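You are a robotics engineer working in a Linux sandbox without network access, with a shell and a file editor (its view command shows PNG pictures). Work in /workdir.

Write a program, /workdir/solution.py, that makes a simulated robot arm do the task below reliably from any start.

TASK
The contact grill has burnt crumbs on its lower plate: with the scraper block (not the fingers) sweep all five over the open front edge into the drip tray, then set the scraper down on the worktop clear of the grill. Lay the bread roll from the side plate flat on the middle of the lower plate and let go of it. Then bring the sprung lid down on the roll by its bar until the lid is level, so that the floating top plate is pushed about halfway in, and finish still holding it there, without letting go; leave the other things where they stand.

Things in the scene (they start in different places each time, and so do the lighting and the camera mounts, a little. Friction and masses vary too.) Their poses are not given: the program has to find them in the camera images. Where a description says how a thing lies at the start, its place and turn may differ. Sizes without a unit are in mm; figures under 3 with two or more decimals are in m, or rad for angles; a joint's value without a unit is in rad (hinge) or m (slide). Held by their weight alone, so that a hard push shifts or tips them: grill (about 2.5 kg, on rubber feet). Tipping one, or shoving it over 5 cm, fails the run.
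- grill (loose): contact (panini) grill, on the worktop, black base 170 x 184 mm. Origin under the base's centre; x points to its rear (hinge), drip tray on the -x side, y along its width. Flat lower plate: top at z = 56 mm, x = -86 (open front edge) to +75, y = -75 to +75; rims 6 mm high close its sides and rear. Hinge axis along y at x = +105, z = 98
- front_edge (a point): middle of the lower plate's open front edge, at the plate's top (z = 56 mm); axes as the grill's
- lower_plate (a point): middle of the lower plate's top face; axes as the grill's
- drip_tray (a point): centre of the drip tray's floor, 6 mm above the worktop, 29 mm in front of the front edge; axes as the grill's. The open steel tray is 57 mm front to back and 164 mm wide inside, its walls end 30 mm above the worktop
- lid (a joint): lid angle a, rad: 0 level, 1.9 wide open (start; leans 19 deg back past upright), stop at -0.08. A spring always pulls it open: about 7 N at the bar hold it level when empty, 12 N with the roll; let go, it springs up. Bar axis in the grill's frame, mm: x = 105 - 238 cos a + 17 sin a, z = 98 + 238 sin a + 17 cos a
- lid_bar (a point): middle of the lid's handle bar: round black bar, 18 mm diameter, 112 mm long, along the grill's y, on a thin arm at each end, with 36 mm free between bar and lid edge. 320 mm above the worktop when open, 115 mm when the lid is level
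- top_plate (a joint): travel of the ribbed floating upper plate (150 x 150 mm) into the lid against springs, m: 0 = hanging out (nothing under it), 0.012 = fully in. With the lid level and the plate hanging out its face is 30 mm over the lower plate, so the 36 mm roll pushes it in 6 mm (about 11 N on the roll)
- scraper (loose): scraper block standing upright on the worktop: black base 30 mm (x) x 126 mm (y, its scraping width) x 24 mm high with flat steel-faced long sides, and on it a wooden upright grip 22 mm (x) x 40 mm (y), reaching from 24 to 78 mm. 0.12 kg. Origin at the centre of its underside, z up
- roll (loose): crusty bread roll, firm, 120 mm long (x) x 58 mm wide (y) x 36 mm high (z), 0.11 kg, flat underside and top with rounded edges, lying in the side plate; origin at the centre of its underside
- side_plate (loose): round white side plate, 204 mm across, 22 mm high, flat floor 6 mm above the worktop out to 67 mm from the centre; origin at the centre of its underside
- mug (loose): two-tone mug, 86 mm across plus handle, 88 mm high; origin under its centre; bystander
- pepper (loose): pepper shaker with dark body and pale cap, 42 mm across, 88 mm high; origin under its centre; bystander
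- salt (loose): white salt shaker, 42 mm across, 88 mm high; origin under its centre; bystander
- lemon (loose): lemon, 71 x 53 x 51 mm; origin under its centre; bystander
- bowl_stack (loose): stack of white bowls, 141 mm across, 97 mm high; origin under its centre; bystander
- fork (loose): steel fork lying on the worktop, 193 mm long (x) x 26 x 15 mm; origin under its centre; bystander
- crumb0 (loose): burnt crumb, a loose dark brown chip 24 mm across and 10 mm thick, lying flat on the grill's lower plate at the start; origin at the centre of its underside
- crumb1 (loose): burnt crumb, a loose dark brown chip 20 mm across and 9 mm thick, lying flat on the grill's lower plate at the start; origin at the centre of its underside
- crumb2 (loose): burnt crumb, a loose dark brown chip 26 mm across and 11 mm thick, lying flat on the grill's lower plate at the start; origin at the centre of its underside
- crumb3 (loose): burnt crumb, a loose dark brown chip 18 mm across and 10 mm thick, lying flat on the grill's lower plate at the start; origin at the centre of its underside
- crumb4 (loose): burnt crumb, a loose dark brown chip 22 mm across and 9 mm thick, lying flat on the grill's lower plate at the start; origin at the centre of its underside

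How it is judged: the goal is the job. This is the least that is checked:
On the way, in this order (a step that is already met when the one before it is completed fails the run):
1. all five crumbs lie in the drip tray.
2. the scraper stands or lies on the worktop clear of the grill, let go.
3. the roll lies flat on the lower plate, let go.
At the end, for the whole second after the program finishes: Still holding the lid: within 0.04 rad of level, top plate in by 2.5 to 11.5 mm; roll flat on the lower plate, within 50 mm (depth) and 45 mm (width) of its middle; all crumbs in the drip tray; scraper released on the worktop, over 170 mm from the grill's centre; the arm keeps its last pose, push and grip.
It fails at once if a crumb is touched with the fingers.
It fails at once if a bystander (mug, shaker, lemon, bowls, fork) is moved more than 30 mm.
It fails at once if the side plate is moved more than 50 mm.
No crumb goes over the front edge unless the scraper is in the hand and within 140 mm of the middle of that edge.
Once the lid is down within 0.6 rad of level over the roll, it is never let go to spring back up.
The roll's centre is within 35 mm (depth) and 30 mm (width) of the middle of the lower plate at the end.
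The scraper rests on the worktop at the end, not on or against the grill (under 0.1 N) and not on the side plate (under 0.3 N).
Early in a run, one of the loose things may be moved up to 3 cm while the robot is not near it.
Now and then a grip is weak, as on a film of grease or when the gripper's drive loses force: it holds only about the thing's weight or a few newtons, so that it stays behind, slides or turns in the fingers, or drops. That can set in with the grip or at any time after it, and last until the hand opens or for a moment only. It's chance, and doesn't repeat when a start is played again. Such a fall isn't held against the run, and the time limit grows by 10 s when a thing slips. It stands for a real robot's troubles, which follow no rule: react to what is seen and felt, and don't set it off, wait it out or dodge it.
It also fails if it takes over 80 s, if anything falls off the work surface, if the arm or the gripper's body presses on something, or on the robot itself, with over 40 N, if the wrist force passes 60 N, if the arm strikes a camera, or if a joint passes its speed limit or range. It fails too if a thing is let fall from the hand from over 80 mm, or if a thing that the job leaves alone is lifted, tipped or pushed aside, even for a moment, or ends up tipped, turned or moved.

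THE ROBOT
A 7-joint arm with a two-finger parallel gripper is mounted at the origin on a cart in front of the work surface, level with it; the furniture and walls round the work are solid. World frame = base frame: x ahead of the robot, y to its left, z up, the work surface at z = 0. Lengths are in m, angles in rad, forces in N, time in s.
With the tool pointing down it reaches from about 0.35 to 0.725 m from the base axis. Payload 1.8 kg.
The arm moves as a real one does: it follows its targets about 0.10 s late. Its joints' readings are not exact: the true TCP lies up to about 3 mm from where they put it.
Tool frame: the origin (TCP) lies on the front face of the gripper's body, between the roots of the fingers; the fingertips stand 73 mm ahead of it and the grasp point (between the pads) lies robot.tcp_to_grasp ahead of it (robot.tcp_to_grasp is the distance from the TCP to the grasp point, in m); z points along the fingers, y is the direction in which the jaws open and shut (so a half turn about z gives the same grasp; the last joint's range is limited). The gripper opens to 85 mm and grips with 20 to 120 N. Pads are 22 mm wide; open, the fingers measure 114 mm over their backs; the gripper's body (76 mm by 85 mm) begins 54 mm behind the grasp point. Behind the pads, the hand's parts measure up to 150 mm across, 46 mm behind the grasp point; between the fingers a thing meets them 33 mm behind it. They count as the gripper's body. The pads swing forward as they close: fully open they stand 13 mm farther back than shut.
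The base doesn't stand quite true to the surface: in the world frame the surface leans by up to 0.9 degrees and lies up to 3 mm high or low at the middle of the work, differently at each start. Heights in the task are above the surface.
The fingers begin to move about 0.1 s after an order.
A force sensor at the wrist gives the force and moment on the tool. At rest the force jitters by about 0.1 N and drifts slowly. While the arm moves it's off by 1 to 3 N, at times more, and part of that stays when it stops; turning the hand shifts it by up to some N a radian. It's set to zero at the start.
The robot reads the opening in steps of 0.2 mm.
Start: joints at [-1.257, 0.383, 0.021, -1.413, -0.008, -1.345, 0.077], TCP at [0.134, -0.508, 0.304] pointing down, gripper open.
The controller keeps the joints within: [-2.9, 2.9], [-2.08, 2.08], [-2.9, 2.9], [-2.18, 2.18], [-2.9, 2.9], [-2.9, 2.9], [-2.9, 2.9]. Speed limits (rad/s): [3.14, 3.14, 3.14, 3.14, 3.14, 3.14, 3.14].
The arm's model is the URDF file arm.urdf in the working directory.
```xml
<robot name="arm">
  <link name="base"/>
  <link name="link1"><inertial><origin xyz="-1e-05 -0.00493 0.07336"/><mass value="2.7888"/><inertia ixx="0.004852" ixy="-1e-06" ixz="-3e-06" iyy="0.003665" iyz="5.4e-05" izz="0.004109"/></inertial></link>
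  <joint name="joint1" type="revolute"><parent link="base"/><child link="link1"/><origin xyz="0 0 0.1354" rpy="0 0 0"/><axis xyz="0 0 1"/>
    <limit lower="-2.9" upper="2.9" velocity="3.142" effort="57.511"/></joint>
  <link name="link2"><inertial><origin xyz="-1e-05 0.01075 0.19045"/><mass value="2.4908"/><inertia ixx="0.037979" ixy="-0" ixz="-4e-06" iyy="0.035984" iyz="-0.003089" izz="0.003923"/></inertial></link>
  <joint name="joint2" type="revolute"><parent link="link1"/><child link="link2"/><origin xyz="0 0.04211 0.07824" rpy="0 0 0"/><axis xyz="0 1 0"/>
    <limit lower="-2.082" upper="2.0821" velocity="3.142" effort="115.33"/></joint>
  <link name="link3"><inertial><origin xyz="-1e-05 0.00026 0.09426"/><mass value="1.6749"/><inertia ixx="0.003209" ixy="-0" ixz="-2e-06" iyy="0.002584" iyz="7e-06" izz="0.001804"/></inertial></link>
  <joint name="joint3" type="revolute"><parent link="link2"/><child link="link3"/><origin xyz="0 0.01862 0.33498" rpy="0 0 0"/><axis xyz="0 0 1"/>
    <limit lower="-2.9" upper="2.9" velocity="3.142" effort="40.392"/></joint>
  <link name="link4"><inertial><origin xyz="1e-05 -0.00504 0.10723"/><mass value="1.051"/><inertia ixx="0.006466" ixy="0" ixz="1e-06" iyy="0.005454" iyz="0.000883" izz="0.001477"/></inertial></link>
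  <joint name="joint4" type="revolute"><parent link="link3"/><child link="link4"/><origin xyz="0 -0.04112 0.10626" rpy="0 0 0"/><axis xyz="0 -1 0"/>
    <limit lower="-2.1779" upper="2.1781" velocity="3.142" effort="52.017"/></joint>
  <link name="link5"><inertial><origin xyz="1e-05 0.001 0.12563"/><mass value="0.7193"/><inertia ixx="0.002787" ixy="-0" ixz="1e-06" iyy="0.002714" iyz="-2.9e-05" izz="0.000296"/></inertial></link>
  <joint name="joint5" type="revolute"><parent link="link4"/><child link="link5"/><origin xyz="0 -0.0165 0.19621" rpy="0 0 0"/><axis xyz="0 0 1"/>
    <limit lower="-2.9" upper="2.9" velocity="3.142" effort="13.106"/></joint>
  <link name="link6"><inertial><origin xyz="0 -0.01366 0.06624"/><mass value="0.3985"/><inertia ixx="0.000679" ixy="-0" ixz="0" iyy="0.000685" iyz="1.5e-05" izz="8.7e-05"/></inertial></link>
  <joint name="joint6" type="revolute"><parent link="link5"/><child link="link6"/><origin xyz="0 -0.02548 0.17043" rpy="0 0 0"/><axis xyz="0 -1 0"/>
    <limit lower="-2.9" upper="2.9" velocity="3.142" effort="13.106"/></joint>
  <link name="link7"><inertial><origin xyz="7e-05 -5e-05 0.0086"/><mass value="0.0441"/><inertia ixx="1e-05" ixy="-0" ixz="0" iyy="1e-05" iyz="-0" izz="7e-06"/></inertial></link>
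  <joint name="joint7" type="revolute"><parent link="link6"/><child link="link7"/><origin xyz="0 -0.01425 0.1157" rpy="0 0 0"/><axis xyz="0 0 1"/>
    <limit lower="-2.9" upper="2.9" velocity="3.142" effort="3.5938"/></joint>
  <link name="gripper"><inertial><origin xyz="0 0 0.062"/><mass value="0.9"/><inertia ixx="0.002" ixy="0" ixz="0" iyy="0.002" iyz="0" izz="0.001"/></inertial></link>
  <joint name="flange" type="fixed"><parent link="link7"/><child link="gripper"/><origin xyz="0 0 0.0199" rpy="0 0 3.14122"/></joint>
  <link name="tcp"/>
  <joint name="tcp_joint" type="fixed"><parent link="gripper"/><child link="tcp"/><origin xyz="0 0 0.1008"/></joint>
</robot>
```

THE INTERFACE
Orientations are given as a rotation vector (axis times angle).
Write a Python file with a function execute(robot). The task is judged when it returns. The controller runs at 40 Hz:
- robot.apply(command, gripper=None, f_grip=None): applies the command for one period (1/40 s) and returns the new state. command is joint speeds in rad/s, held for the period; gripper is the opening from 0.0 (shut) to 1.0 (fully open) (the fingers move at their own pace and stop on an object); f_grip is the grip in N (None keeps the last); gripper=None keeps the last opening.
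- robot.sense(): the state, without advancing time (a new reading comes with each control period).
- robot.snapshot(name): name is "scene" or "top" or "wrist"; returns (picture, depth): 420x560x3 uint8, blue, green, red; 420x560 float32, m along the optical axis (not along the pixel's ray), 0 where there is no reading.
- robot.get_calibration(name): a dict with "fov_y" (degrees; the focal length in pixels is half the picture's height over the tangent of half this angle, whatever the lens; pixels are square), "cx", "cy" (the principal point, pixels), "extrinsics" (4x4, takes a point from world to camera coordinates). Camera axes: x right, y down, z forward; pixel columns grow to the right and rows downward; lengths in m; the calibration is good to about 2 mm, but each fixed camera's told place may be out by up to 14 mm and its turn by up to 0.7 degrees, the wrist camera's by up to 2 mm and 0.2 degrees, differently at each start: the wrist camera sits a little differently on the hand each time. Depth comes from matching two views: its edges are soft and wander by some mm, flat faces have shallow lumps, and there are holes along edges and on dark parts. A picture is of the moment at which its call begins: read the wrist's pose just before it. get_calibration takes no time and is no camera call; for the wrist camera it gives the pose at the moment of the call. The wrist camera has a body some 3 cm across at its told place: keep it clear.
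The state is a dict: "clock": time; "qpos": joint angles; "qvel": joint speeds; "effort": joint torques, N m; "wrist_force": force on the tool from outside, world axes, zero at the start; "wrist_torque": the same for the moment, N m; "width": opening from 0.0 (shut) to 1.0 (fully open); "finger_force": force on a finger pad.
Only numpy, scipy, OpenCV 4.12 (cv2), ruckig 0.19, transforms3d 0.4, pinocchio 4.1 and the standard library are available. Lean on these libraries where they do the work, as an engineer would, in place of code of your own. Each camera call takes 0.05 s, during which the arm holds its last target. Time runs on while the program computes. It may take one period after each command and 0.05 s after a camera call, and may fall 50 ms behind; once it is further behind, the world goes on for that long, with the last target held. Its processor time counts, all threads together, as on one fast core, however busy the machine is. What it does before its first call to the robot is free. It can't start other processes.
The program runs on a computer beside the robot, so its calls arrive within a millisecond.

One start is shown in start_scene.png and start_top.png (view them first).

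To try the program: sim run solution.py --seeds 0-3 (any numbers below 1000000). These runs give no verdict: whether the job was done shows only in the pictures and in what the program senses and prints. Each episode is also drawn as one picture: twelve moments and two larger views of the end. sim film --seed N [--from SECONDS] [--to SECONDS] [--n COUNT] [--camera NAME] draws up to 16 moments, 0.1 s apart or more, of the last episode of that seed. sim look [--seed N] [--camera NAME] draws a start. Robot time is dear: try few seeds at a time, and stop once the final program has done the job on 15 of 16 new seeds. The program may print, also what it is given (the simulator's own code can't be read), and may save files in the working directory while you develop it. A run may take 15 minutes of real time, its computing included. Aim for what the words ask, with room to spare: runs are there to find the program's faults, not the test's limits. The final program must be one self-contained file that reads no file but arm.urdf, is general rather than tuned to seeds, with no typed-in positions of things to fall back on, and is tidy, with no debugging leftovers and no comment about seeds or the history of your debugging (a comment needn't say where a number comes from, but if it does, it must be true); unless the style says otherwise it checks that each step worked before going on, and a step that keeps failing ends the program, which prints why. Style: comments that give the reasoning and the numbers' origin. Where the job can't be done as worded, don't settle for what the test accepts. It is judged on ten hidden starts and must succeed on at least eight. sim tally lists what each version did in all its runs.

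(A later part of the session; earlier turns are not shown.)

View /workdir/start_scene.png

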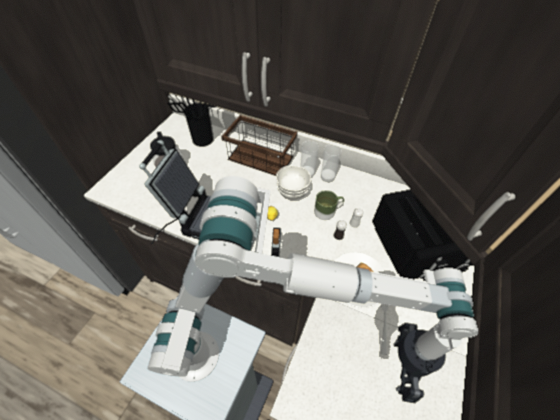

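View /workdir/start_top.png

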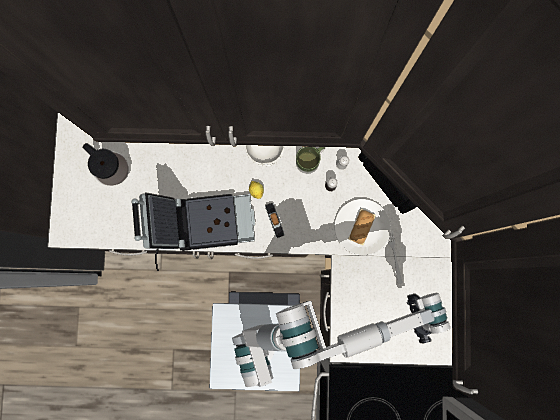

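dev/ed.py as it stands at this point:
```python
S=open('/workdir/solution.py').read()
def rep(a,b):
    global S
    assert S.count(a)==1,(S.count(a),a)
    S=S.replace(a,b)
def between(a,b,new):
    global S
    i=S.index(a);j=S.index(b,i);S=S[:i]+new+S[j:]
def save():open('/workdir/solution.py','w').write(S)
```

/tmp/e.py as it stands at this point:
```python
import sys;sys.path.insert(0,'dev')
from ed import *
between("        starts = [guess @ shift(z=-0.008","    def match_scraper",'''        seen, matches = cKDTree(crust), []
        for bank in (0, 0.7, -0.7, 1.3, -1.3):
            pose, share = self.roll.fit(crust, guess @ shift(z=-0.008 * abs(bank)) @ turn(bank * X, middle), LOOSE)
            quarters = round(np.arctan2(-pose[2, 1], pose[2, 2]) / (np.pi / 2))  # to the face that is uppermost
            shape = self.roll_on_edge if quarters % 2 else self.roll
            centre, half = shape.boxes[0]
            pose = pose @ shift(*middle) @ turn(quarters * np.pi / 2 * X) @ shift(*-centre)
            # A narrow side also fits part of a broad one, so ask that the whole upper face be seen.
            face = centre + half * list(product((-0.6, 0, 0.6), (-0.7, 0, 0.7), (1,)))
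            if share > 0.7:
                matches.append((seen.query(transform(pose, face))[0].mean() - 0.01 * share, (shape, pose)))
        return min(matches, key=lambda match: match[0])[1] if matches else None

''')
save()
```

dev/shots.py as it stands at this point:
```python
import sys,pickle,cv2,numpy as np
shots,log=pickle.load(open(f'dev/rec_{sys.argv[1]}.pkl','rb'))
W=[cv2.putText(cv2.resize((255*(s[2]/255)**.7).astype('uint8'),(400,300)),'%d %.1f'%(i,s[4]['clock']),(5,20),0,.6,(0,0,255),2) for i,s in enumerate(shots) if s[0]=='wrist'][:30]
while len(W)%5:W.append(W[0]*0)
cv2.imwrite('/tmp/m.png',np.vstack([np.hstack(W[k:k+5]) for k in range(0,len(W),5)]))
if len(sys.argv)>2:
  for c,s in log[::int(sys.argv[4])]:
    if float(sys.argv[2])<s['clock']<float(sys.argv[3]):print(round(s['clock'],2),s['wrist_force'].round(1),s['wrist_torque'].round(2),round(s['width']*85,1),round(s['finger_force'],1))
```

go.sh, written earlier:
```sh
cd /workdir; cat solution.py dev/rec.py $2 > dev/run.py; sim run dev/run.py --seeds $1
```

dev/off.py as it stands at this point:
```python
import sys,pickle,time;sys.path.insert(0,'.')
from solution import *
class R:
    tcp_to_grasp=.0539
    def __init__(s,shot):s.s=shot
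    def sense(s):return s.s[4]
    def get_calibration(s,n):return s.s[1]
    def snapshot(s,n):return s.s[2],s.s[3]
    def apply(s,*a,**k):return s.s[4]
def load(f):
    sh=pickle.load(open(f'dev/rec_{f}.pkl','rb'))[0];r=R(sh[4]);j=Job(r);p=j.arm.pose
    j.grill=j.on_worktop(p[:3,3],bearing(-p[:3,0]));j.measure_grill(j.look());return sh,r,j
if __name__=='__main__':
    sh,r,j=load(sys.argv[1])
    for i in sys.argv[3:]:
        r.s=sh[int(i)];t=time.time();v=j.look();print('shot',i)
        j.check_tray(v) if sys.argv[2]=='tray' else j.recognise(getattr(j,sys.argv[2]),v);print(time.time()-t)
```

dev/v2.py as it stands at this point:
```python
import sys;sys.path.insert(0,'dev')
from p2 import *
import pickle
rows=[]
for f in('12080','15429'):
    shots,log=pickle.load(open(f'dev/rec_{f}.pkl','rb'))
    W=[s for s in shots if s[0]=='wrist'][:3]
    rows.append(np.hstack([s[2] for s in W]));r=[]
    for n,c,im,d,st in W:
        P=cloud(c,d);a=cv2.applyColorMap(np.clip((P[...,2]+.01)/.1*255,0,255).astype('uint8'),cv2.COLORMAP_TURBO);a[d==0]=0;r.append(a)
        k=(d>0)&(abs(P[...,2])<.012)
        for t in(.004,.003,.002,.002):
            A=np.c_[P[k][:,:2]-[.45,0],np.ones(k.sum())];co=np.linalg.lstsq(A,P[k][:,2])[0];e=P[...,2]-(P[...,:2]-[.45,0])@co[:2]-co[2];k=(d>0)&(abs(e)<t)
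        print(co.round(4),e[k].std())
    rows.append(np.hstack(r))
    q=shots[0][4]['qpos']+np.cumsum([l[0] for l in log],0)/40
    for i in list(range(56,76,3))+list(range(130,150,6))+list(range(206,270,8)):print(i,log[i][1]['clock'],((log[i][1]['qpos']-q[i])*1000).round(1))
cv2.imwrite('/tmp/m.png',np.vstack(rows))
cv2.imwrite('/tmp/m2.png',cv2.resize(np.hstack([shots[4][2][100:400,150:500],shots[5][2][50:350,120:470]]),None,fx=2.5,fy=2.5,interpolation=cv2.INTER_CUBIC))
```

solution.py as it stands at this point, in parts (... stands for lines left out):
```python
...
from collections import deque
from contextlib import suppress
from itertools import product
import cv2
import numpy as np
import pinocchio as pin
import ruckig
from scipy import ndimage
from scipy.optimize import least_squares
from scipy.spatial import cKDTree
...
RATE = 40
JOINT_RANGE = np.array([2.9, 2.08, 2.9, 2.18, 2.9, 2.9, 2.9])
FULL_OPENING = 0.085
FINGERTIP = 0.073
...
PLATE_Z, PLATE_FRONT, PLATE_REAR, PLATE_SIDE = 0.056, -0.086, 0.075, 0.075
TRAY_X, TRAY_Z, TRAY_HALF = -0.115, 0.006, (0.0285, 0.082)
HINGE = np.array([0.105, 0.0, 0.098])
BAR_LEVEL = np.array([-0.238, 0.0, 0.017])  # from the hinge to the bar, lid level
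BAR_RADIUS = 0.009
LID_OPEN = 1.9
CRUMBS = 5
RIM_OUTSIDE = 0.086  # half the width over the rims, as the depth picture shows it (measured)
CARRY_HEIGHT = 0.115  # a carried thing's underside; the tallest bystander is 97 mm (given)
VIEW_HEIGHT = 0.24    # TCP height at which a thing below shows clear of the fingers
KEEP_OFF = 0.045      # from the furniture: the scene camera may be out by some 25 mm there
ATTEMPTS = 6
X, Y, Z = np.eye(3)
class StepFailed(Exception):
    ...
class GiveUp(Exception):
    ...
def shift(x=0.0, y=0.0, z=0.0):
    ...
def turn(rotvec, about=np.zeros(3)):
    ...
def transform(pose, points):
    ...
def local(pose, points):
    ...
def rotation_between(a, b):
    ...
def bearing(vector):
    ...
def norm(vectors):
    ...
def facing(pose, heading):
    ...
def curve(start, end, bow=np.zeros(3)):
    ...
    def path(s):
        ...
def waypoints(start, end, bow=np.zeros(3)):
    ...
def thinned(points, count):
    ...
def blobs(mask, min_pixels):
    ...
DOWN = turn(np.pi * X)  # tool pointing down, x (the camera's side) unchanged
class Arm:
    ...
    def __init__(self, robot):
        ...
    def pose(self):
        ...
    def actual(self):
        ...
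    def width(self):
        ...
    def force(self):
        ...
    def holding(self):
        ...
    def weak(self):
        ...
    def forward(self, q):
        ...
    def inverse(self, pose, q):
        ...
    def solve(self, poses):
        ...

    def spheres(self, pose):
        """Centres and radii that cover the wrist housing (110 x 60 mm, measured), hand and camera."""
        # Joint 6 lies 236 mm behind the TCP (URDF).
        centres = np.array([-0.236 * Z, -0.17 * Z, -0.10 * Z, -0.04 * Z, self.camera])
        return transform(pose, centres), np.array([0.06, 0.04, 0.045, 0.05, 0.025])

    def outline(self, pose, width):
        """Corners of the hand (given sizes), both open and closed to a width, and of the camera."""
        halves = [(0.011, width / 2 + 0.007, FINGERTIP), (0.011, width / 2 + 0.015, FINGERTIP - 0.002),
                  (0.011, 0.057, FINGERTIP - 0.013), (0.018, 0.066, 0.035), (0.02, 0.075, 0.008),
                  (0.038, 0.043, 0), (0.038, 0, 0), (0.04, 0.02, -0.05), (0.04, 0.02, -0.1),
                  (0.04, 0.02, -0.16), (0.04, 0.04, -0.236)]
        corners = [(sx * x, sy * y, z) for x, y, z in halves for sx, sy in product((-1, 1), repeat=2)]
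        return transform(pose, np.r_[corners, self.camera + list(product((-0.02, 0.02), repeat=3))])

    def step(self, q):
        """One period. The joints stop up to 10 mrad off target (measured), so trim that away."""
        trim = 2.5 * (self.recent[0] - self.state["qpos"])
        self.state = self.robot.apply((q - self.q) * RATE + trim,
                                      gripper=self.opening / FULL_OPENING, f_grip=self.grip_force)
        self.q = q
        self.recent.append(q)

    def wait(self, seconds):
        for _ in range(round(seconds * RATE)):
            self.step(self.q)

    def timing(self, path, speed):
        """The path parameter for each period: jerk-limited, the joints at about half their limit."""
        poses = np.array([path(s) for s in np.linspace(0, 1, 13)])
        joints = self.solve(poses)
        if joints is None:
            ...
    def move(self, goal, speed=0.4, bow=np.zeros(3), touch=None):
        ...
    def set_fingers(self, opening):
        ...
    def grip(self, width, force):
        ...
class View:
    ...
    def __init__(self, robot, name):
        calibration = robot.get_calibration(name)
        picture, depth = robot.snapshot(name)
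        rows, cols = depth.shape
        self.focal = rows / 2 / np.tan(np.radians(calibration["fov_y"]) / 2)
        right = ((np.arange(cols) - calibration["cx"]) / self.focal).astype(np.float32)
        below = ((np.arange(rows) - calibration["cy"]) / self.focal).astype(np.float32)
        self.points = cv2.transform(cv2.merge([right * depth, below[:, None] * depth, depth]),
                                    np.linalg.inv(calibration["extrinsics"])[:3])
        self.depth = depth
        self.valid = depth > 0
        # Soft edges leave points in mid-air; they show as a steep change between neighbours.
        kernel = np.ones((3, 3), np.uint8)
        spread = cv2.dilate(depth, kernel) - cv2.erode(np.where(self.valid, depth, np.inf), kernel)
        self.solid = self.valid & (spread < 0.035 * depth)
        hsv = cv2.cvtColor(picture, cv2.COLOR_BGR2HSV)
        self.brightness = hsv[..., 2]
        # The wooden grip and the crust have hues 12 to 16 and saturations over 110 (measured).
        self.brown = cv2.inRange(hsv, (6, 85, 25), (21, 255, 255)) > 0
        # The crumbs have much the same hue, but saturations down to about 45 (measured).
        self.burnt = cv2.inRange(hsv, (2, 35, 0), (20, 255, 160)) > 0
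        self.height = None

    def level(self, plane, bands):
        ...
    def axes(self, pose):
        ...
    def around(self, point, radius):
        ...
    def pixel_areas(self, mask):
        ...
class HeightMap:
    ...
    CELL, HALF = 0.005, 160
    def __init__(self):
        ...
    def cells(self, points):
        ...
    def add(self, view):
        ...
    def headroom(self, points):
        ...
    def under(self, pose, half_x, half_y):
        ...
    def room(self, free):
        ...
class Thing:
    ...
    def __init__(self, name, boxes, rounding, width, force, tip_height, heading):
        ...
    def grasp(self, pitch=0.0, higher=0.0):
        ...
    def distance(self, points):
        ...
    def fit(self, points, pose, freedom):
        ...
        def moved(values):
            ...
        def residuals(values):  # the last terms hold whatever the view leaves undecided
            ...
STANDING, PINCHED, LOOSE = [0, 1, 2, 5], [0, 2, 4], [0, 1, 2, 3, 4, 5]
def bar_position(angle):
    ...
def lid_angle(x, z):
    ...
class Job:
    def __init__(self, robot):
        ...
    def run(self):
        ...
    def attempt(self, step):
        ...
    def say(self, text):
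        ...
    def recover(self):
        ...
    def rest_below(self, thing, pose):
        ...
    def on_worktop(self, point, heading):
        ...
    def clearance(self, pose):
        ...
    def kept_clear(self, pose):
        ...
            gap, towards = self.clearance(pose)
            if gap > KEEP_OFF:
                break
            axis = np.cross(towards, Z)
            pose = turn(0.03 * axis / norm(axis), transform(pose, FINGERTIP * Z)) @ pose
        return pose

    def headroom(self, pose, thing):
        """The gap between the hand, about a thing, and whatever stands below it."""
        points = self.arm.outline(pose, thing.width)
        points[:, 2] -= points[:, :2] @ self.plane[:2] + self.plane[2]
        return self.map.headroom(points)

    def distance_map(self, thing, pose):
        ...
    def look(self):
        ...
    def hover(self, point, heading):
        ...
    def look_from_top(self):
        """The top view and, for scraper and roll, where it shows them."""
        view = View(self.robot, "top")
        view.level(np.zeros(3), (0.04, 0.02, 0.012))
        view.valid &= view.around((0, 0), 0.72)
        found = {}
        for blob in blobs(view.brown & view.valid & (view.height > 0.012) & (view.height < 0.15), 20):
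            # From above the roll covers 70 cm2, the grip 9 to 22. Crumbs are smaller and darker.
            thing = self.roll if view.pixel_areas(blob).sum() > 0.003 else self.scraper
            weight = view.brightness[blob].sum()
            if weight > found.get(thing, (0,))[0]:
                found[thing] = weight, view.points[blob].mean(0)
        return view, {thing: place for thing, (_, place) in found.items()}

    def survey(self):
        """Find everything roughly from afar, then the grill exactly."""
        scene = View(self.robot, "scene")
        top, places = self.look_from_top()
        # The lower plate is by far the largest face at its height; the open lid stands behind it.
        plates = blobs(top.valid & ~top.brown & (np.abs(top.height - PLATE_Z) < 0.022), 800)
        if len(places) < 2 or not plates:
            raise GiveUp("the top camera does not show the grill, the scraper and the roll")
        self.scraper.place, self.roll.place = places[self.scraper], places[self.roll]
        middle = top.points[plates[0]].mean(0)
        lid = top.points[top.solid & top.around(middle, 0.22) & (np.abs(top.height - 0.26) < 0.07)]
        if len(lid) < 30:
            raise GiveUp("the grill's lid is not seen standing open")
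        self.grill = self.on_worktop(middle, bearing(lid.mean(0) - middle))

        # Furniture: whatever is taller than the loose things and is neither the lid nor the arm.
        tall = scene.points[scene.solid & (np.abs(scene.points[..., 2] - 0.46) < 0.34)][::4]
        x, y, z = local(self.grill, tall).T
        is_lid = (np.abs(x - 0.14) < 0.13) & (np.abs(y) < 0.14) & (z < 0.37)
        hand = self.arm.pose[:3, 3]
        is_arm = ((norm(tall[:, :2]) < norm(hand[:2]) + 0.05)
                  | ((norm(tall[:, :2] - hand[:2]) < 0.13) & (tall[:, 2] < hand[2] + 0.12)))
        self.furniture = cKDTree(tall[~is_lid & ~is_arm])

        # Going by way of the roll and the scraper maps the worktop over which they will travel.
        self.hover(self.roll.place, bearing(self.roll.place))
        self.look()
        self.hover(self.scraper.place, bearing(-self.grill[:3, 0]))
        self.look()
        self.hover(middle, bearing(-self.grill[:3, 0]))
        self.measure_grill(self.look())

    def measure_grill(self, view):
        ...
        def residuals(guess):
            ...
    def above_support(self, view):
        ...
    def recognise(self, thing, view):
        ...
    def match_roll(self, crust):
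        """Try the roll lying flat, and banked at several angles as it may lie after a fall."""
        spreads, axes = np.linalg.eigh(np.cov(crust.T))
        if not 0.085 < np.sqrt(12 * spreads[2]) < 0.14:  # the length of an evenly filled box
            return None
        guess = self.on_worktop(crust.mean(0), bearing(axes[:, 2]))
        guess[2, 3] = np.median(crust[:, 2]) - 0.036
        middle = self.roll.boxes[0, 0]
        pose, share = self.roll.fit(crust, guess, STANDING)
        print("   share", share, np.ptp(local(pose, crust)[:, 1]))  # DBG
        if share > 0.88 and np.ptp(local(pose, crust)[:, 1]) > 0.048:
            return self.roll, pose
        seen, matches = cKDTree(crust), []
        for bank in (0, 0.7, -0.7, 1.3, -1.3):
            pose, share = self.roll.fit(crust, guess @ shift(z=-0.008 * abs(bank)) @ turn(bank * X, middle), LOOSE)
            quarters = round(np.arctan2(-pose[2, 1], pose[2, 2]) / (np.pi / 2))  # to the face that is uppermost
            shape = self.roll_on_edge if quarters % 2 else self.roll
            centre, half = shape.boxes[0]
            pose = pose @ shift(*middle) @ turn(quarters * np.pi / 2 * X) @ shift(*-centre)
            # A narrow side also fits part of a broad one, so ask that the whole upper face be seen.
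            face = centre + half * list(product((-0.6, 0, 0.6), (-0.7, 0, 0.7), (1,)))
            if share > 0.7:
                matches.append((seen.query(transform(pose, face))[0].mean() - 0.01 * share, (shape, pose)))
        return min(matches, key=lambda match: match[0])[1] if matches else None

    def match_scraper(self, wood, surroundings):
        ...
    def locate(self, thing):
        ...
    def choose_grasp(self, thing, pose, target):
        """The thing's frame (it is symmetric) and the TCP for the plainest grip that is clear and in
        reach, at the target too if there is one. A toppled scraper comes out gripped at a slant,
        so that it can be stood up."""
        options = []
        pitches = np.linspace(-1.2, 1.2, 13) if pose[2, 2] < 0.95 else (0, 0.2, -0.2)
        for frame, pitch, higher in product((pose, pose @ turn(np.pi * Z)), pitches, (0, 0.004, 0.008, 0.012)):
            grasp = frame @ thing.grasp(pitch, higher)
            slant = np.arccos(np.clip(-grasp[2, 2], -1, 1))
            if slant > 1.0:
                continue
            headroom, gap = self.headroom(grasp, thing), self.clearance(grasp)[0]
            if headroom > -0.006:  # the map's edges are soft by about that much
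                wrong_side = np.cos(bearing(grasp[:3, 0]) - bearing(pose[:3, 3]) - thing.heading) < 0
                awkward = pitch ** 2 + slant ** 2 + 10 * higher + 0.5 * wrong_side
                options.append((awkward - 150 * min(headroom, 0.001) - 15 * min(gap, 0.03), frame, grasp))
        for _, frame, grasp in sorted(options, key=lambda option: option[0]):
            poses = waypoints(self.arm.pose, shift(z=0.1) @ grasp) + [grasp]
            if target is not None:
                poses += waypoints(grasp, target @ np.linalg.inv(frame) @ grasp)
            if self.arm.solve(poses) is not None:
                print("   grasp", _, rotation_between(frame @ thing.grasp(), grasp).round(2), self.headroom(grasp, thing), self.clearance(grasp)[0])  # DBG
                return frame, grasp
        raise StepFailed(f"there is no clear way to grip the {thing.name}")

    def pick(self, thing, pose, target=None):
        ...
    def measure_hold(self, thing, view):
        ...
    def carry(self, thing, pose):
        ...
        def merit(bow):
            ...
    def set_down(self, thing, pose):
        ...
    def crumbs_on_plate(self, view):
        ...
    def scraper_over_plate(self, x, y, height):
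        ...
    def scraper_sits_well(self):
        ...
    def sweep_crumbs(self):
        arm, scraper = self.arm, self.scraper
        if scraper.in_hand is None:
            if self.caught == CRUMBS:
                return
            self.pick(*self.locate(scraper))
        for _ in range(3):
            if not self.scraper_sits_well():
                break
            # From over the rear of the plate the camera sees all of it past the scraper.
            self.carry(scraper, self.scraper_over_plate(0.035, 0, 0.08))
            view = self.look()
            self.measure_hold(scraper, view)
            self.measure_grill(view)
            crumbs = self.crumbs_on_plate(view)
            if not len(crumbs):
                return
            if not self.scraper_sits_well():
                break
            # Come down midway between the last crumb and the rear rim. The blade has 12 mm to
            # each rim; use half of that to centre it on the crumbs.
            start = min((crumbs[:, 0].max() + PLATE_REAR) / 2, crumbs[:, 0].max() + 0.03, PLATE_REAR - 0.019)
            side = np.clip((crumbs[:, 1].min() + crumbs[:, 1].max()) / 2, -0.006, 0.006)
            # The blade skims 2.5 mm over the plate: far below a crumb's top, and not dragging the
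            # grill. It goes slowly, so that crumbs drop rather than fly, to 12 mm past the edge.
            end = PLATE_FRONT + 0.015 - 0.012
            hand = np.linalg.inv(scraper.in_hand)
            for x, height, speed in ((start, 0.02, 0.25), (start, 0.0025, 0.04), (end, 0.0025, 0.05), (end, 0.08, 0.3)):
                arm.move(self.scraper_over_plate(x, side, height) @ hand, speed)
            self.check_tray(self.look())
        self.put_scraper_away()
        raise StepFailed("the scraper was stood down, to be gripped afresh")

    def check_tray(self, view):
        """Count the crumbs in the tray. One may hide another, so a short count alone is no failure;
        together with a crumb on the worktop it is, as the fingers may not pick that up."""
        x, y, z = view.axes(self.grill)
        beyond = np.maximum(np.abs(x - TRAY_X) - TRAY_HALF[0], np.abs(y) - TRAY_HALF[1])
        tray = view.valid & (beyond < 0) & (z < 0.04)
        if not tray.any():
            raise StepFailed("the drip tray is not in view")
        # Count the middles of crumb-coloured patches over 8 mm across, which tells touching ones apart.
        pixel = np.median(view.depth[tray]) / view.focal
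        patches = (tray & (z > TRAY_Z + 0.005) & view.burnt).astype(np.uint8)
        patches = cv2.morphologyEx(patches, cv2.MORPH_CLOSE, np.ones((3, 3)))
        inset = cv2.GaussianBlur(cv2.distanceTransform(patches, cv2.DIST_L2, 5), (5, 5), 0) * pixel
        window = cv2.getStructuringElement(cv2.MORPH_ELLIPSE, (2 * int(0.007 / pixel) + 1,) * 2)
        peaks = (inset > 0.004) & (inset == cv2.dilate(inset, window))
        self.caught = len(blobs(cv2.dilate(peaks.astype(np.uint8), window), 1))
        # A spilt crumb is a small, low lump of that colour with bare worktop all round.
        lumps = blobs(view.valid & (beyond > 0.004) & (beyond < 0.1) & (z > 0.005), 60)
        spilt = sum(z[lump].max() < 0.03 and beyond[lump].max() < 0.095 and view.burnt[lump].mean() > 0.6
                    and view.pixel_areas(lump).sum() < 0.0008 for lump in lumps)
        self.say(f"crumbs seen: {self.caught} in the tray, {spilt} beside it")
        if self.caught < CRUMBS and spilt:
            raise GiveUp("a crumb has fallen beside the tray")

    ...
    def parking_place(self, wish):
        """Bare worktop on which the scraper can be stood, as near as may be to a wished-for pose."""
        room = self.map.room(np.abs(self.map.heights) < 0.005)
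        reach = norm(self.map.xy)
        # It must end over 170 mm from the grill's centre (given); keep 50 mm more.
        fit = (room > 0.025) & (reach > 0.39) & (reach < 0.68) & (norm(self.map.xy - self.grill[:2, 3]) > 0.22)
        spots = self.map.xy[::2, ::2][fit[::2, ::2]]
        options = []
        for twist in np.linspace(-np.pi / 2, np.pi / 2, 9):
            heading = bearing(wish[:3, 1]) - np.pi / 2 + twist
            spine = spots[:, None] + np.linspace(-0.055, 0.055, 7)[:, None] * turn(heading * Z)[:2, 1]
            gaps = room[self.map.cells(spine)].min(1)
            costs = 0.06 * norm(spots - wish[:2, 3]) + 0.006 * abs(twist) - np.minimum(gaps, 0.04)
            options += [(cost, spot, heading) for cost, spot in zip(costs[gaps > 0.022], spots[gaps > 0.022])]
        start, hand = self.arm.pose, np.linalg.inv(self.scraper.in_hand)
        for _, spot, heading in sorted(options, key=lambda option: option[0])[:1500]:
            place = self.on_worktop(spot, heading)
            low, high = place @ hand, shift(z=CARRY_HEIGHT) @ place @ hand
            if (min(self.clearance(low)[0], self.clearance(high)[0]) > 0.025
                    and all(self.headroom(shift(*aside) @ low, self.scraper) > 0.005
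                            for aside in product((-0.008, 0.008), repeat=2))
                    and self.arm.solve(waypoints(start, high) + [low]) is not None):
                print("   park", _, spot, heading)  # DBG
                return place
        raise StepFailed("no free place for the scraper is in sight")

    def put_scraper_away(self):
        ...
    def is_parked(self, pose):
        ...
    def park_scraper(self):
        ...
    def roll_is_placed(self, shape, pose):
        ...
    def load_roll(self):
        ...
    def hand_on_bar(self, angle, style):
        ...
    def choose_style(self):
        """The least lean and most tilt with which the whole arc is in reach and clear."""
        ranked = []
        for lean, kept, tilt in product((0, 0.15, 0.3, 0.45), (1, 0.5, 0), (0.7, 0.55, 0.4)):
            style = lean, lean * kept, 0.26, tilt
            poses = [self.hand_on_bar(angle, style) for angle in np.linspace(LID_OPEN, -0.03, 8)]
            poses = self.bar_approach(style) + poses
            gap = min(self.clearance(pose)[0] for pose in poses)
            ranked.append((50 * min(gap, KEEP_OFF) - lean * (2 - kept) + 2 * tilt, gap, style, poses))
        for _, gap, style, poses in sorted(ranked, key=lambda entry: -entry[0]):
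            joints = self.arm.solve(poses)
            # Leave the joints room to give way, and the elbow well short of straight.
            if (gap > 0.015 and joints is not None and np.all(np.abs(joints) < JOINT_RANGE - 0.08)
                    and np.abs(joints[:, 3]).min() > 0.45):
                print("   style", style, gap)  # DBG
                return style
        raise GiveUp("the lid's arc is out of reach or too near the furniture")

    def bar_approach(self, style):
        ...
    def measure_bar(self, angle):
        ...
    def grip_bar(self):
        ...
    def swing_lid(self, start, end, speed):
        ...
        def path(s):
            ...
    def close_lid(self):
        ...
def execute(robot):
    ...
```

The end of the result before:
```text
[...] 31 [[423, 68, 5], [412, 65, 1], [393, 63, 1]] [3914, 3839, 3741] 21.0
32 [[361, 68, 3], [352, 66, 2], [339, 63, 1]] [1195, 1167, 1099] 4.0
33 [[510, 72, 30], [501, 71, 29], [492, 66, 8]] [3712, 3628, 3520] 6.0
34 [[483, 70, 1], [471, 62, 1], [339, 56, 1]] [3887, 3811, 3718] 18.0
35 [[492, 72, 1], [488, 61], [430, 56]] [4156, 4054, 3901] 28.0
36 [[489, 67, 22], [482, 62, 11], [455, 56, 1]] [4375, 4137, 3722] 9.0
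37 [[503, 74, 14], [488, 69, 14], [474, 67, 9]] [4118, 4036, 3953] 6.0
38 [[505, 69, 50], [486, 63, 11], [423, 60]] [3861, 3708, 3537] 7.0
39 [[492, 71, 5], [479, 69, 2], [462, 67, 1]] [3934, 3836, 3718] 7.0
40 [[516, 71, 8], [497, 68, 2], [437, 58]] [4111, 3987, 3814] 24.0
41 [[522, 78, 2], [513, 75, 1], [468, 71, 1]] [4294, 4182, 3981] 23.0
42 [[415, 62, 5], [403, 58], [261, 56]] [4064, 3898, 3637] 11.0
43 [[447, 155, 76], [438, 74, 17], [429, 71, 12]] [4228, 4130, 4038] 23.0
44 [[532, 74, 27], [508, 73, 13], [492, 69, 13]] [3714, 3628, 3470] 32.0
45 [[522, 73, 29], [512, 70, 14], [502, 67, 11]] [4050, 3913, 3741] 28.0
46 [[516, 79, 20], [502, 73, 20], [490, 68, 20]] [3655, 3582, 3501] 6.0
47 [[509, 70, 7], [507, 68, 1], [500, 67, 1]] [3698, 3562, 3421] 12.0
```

```bash
cd /workdir; cat > /tmp/e.py <<'E'
import sys;sys.path.insert(0,'dev')
from ed import *
between("        # The crumbs have much the same hue","        self.height = None","")
rep("Count the middles of crumb-coloured patches over 8 mm across","Count the middles of raised patches over 10 mm across")
rep("(tray & (z > TRAY_Z + 0.005) & view.burnt)","(tray & (z > TRAY_Z + 0.006) & (x < PLATE_FRONT - 0.005))")
rep("peaks = (inset > 0.004)","peaks = (inset > 0.005)")
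rep("(beyond < 0) & (z < 0.04)","(beyond < -0.002) & (z < 0.04)")
rep('''low lump of that colour with bare worktop all round.
''','''low lump, darker than the steel, with bare worktop all round.
        dark = view.brightness < 0.7 * np.percentile(view.brightness[tray], 75)
''')
rep("view.burnt[lump]","dark[lump]")
between("        found = {}\n","    def survey",'''        patches = []
        for blob in blobs(view.brown & ~(view.valid & (view.height < -0.03)) & view.around((0, 0), 0.72), 20):
            seen = blob & view.valid
            if seen.sum() > 5 and 0.01 < np.median(view.height[seen]) < 0.15:
                area = view.pixel_areas(seen).mean() * blob.sum()
                patches.append((view.brightness[blob].sum(), area, np.median(view.points[seen], 0)))
        # The roll is the most brown there is (70 cm2), the grip next (9 cm2); crumbs are small and dark.
        patches.sort(key=lambda patch: patch[0], reverse=True)
        things = (self.roll, self.scraper) if patches and patches[0][1] > 0.0024 else (self.scraper,)
        return view, {thing: patch[2] for thing, patch in zip(things, patches)}

''')
rep("        view.valid &= view.around((0, 0), 0.72)\n        patches","        patches")
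rep("plates = blobs(top.valid & ~top.brown &","plates = blobs(top.valid & top.around((0, 0), 0.68) & ~top.brown\n                       &")
save()
E
python3 /tmp/e.py; python3 dev/off.py 9563 tray 15|grep seen; python3 dev/off.py 22975 tray 11|grep seen;python3 dev/off.py 95722 tray 10|grep seen; for f in 45478 33320 54309 70669; do python3 dev/off.py $f tray 8|grep seen;done
cat > dev/d3.py <<'E'

_mg=Job.crumbs_on_plate;_sd=Job.set_down;_done=set()
def _m(self,view):
    if 's' not in _done:
        _done.add('s');print('INJECT');a=self.arm;a.opening=.05;a.wait(.2);a.opening=0;a.wait(.5);raise StepFailed('INJECTED')
    return _mg(self,view)
def _s(self,thing,pose):
    if thing is self.roll and 'r' not in _done and pose[2,3]>.04:
        _done.add('r');a=self.arm;P=shift(z=.034)@turn(-1.35*self.grill[:3,1],pose[:3,3])@pose@np.linalg.inv(thing.in_hand)
        a.move(shift(z=.05)@P);a.move(P,.1,touch=5);a.set_fingers(.064);a.move(a.pose@shift(z=-.07),.1);a.wait(.2);raise StepFailed('INJECTED')
    _sd(self,thing,pose)
Job.crumbs_on_plate=_m;Job.set_down=_s
E
bash dev/go.sh 8,40 dev/d3.py | grep -v -e match -e hold
```

```text
 48.7 s  crumbs seen: 5 in the tray, 0 beside it
 33.2 s  crumbs seen: 4 in the tray, 0 beside it
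 21.6 s  crumbs seen: 5 in the tray, 2 beside it
 15.2 s  crumbs seen: 5 in the tray, 0 beside it
 16.9 s  crumbs seen: 5 in the tray, 0 beside it
 16.3 s  crumbs seen: 5 in the tray, 0 beside it
 15.8 s  crumbs seen: 5 in the tray, 0 beside it
seed 8: stopped at 38.18 s: joint 7 passed its speed limit (38.18 s)
  peaks (forces smoothed over 0.04 s; joint_speed as a share of its limit): {'wrist_N': 23.5, 'joint_speed': 1.23}
  printed:
      grill [0.4899 0.2141 1.5044] 0.82 [-0.005  -0.0032  0.002 ]
      4.7 s  survey: done
       scraper [ 0.4295 -0.1166 -0.0005] [0.008 0.005 1.   ] -2.987
       grasp -0.5999192417053016 [-0.  0.  0.] 0.03790436649747863 0.16595872417962082
      grill [0.4896 0.214  1.5039] 0.8233333333333334 [-0.0046 -0.0037  0.0019]
    INJECT
     12.1 s  sweep crumbs: INJECTED
       scraper [0.5029 0.2521 0.0549] [0.005 0.003 1.   ] -0.066
       grasp -0.5999684093826507 [-0. -0. -0.] 0.09414593224791845 0.08769058425081253
      grill [0.4902 0.214  1.496 ] 0.8466666666666667 [-0.0043 -0.0033  0.0017]
       crumbs [[-0.021, -0.003, 0.066], [-0.078, -0.059, 0.066], [-0.039, 0.03, 0.065], [0.004, 0.038, 0.065], [-0.043, -0.031, 0.066]] 0.056437396
     21.4 s  crumbs seen: 5 in the tray, 0 beside it
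      grill [0.4896 0.214  1.5072] 0.8466666666666667 [-0.0043 -0.0038  0.0018]
       crumbs [] 0.05635491
     22.4 s  sweep crumbs: done
       park -0.024255264456216327 [ 0.49 -0.01] -1.6371160059949126
       park -0.03999999910593033 [ 0.49 -0.01] -1.6371242331146274
       touch True -8.780671903603487e-05
       scraper [ 0.4944 -0.01   -0.0011] [0.006 0.003 1.   ] -0.06
       parked? 0 0.011788954599127804
     27.5 s  park scraper: done
       share 0.93 0.05605573552188303
       roll [ 0.464  -0.2975  0.0053] [0.007 0.008 1.   ] -1.429
       roll at -0.5120611711140285 -0.006912417782695917 0.00444220710400873
       grasp -0.5998862818917762 [ 0.  0. -0.] 0.003484732248890751 0.11072963461160595
    dev/rec_50727.pkl
seed 40: ran (49.83 s, 0.05 s of it while the program computed)
  peaks (forces smoothed over 0.04 s; joint_speed as a share of its limit): {'wrist_N': 22.14, 'joint_speed': 0.56}
  printed:
      grill [0.4699 0.2095 1.3712] 0.9 [-0.0078 -0.0081  0.0037]
      4.5 s  survey: done
       scraper [ 4.309e-01 -1.052e-01  3.000e-04] [0.011 0.009 1.   ] -2.792
       grasp -0.5998063213553512 [-0.  0. -0.] 0.037673987939728204 0.1607980150242718
      grill [0.4698 0.2099 1.3706] 0.8066666666666666 [-0.0076 -0.0083  0.0035]
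    INJECT
     11.8 s  sweep crumbs: INJECTED
       scraper [0.491  0.2507 0.0536] [0.008 0.008 1.   ] 3.039
       grasp -0.599874810169584 [ 0. -0.  0.] 0.09379172520946273 0.09357919998316458
      grill [0.4697 0.2101 1.3707] 0.7833333333333333 [-0.008  -0.0082  0.0039]
       crumbs [[-0.072, -0.03, 0.065], [-0.031, -0.011, 0.066], [-0.07, 0.053, 0.064], [-0.063, 0.004, 0.064], [-0.028, -0.034, 0.065]] 0.056093335
     17.1 s  sweep crumbs: the grip has gone weak
      grill [0.4704 0.2097 1.3696] 0.76 [-0.0077 -0.008   0.0036]
       crumbs [[-0.072, -0.029, 0.065], [-0.03, -0.01, 0.066], [-0.07, 0.054, 0.064], [-0.063, 0.005, 0.065], [-0.028, -0.032, 0.065]] 0.056199282
     22.4 s  crumbs seen: 3 in the tray, 0 beside it
      grill [0.4697 0.2099 1.3673] 0.8233333333333334 [-0.0073 -0.0084  0.0034]
       crumbs [] 0.056155927
     23.4 s  sweep crumbs: done
       park -0.024359975116081258 [ 0.49 -0.01] -1.6737619027081323
       park -0.03999999910593033 [ 0.49 -0.01] -1.6737909729748652
       touch True -0.000585278920288354
       scraper [ 0.4924 -0.0098 -0.0009] [0.009 0.007 1.   ] 3.036
       parked? 0 0.011596187165624414
     28.6 s  park scraper: done
       share 0.8675 0.06114762121414673
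       roll [ 0.3726 -0.3485  0.0084] [0.032 0.011 0.999] -2.016
       roll at -0.5665682316641351 -0.017654943831078733 0.0048434393654427105
       grasp -0.5988823592606496 [ 0. -0.  0.] 0.0021679925614746832 0.10069321554982433
     40.4 s  load roll: INJECTED
       share 0.9725 0.05098022507421317
       roll [0.4842 0.2474 0.053 ] [0.008 0.008 1.   ] -1.885
       roll at 0.03914635221385219 -0.006266980827185653 0.05524819249089605
     45.0 s  load roll: there is no clear way to grip the roll
       share 0.97 0.053699044527697845
       roll [0.4841 0.2487 0.0531] [0.007 0.008 1.   ] -1.876
       roll at 0.040366869419091275 -0.005901031288557284 0.055282147237199916
     46.3 s  load roll: there is no clear way to grip the roll
       share 0.96 0.054842250116693705
       roll [0.483  0.2491 0.0531] [0.007 0.008 1.   ] -1.891
       roll at 0.04059751137266979 -0.004806720674579946 0.05535987241597111
     47.0 s  load roll: there is no clear way to grip the roll
       share 0.955 0.05396041009259439
       roll [0.4839 0.2489 0.0531] [0.007 0.008 1.   ] -1.877
       roll at 0.04053298959921367 -0.005729437674782999 0.05535716640853261
     47.7 s  load roll: there is no clear way to grip the roll
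       share 0.9575 0.05419730198497233
       roll [0.4931 0.246  0.053 ] [0.007 0.008 1.   ] -1.868
       roll at 0.0395613862528998 -0.015319287367130858 0.05528593027120416
     48.4 s  load roll: there is no clear way to grip the roll
     48.4 s  stopped: 'load roll' failed 6 times
    dev/rec_74032.pkl
seed 8 drawn, picture: /workdir/pics/film_14_8.png
seed 40 drawn, picture: /workdir/pics/film_14_40.png
2 run
```

```bash
cd /workdir; cat > /tmp/e.py <<'E'
import sys;sys.path.insert(0,'dev')
from ed import *
between("    def step(self, q):","    def wait(",'''    def step(self, q):
        """Move the target to q: in one period, or more if that would take over 2 of the 3.14 rad/s."""
        periods = int(np.abs(q - self.q).max() * RATE / 2.0) + 1
        for target in np.linspace(self.q, q, periods + 1)[1:]:
            # The joints stop up to 10 mrad off their targets (measured), so trim that away.
            trim = 2.5 * (self.recent[0] - self.state["qpos"])
            self.state = self.robot.apply((target - self.q) * RATE + trim,
                                          gripper=self.opening / FULL_OPENING, f_grip=self.grip_force)
            self.q = target
            self.recent.append(target)

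''')
rep('''        for frame, pitch, higher in product((pose, pose @ turn(np.pi * Z)), pitches, (0, 0.004, 0.008, 0.012)):
''','''        banks = (0, 0.3, -0.3) if thing is self.roll else (0,)  # the closing jaws turn the roll to suit
        for flip, bank, pitch, higher in product((0, np.pi), banks, pitches, (0, 0.004, 0.008, 0.012)):
            frame = pose @ turn(flip * Z) @ turn(bank * X, thing.boxes[0, 0])
''')
rep("awkward = pitch ** 2 + slant ** 2 +","awkward = pitch ** 2 + slant ** 2 + abs(bank) +")
rep("self.headroom(grasp, thing), self.clearance(grasp)[0]\n","self.headroom(grasp, thing.width), self.clearance(grasp)[0]\n")
rep("self.headroom(grasp, thing), self","self.headroom(grasp, thing.width), self")
rep("@ low, self.scraper)","@ low, self.scraper.width)")
rep('''pose, thing):
        """The gap between the hand, about a thing, and''','''pose, width):
        """The gap between the hand, open or closed to a width, and''')
rep("outline(pose, thing.width)","outline(pose, width)")
rep("            ranked.append((50 * min(gap, KEEP_OFF) - lean * (2 - kept) + 2 * tilt, gap, style, poses))",
"""            room = min(gap, KEEP_OFF) + min(self.headroom(poses[-1], 2 * BAR_RADIUS), 0.01)
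            ranked.append((50 * room - lean * (2 - kept) + 2 * tilt, gap, style, poses))""")
rep('''        if share > 0.88 and np.ptp(local(pose, crust)[:, 1]) > 0.048:
            return self.roll, pose
''','''        low, high = np.percentile(local(pose, crust)[:, :2], (0.3, 99.7), axis=0)
        if share > 0.85 and high[1] - low[1] > 0.046:
            return self.roll, pose @ shift(*(low + high) / 2)  # the flat top leaves the fit some play
''')
rep("self.scraper_over_plate(0.035, 0, 0.08)","self.scraper_over_plate(0.048, 0, 0.08)")
rep("(beyond < 0.1) & (z > 0.005), 60)","(beyond < 0.1) & (z > 0.005)\n                      & ((x < PLATE_FRONT - 0.008) | (np.abs(y) > 0.1)), 100)")
save()
E
python3 /tmp/e.py; python3 dev/off.py 95722 tray 10|grep seen; python3 dev/off.py 9563 roll 21;  python3 dev/shots.py 74032 16.9 17.7 2; python3 - <<'E'
import pickle,cv2,numpy as np
o=[]
for f,t in(('74032',22.4),('22975',33.2)):
  s,l=pickle.load(open(f'dev/rec_{f}.pkl','rb'))
  i,x=[(i,a) for i,a in enumerate(s) if abs(a[4]['clock']-t)<.2][0];print(i)
  d=cv2.applyColorMap(np.clip((x[3]-.25)/.08*255,0,255).astype('uint8'),cv2.COLORMAP_TURBO)
  o.append(cv2.resize(np.vstack([x[2][100:220,190:420],d[100:220,190:420]]),None,fx=3,fy=3))
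cv2.imwrite('/tmp/m2.png',np.hstack(o))
E
```

View /tmp/m2.png

```text
 21.6 s  crumbs seen: 5 in the tray, 0 beside it
  grill [0.4896 0.1953 1.4748] 0.81 [-0.0012 -0.008   0.004 ]
shot 21
   share 0.9375 0.05300159093446877
   roll [ 0.4591 -0.0105  0.0023] [0.002 0.012 1.   ] -1.612
0.03370380401611328
16.93 [ 0.   1.  -0.6] [ 0.06 -0.03 -0.  ] 39.2 70.7
16.98 [ 0.1  1.2 -0.2] [ 0.01 -0.05 -0.  ] 39.2 70.5
17.02 [ 1.   0.4 -0.4] [ 0.   -0.05 -0.  ] 39.3 51.7
17.07 [ 0.9  0.8 -1.3] [ 0.02 -0.04  0.  ] 39.7 12.4
17.12 [ 0.4 -0.6 -5.3] [-0.02 -0.02  0.  ] 39.0 76.5
17.18 [-0.2  0.2 -3.2] [ 0.06  0.03 -0.  ] 39.0 73.0
17.23 [ 1.2 -1.5 -0.5] [-0.14 -0.13  0.01] 39.0 73.0
17.27 [ 2.6  0.3 -2.9] [ 0.05 -0.26 -0.  ] 39.0 73.0
17.32 [-0.5  0.7 -2.9] [ 0.09  0.01 -0.  ] 39.0 73.0
17.38 [-2.3 -0.3 -1.8] [-0.08  0.08  0.  ] 39.0 73.0
17.43 [-0.3  0.2 -1.2] [ 0.02 -0.04 -0.01] 39.0 73.0
17.48 [ 0.4  0.9 -0.3] [ 0.06 -0.02  0.  ] 39.0 73.0
17.52 [ 0.6  0.2 -0.1] [ 0.02 -0.08  0.01] 39.0 73.0
17.57 [ 0.6  0.1 -0.7] [-0.01 -0.05  0.  ] 39.0 73.0
17.62 [ 0.2  0.2 -1.5] [ 0.02 -0.03  0.  ] 39.0 73.0
17.68 [ 0.3 -0.2 -1.9] [-0.01 -0.04  0.  ] 39.0 73.0
12
11
```

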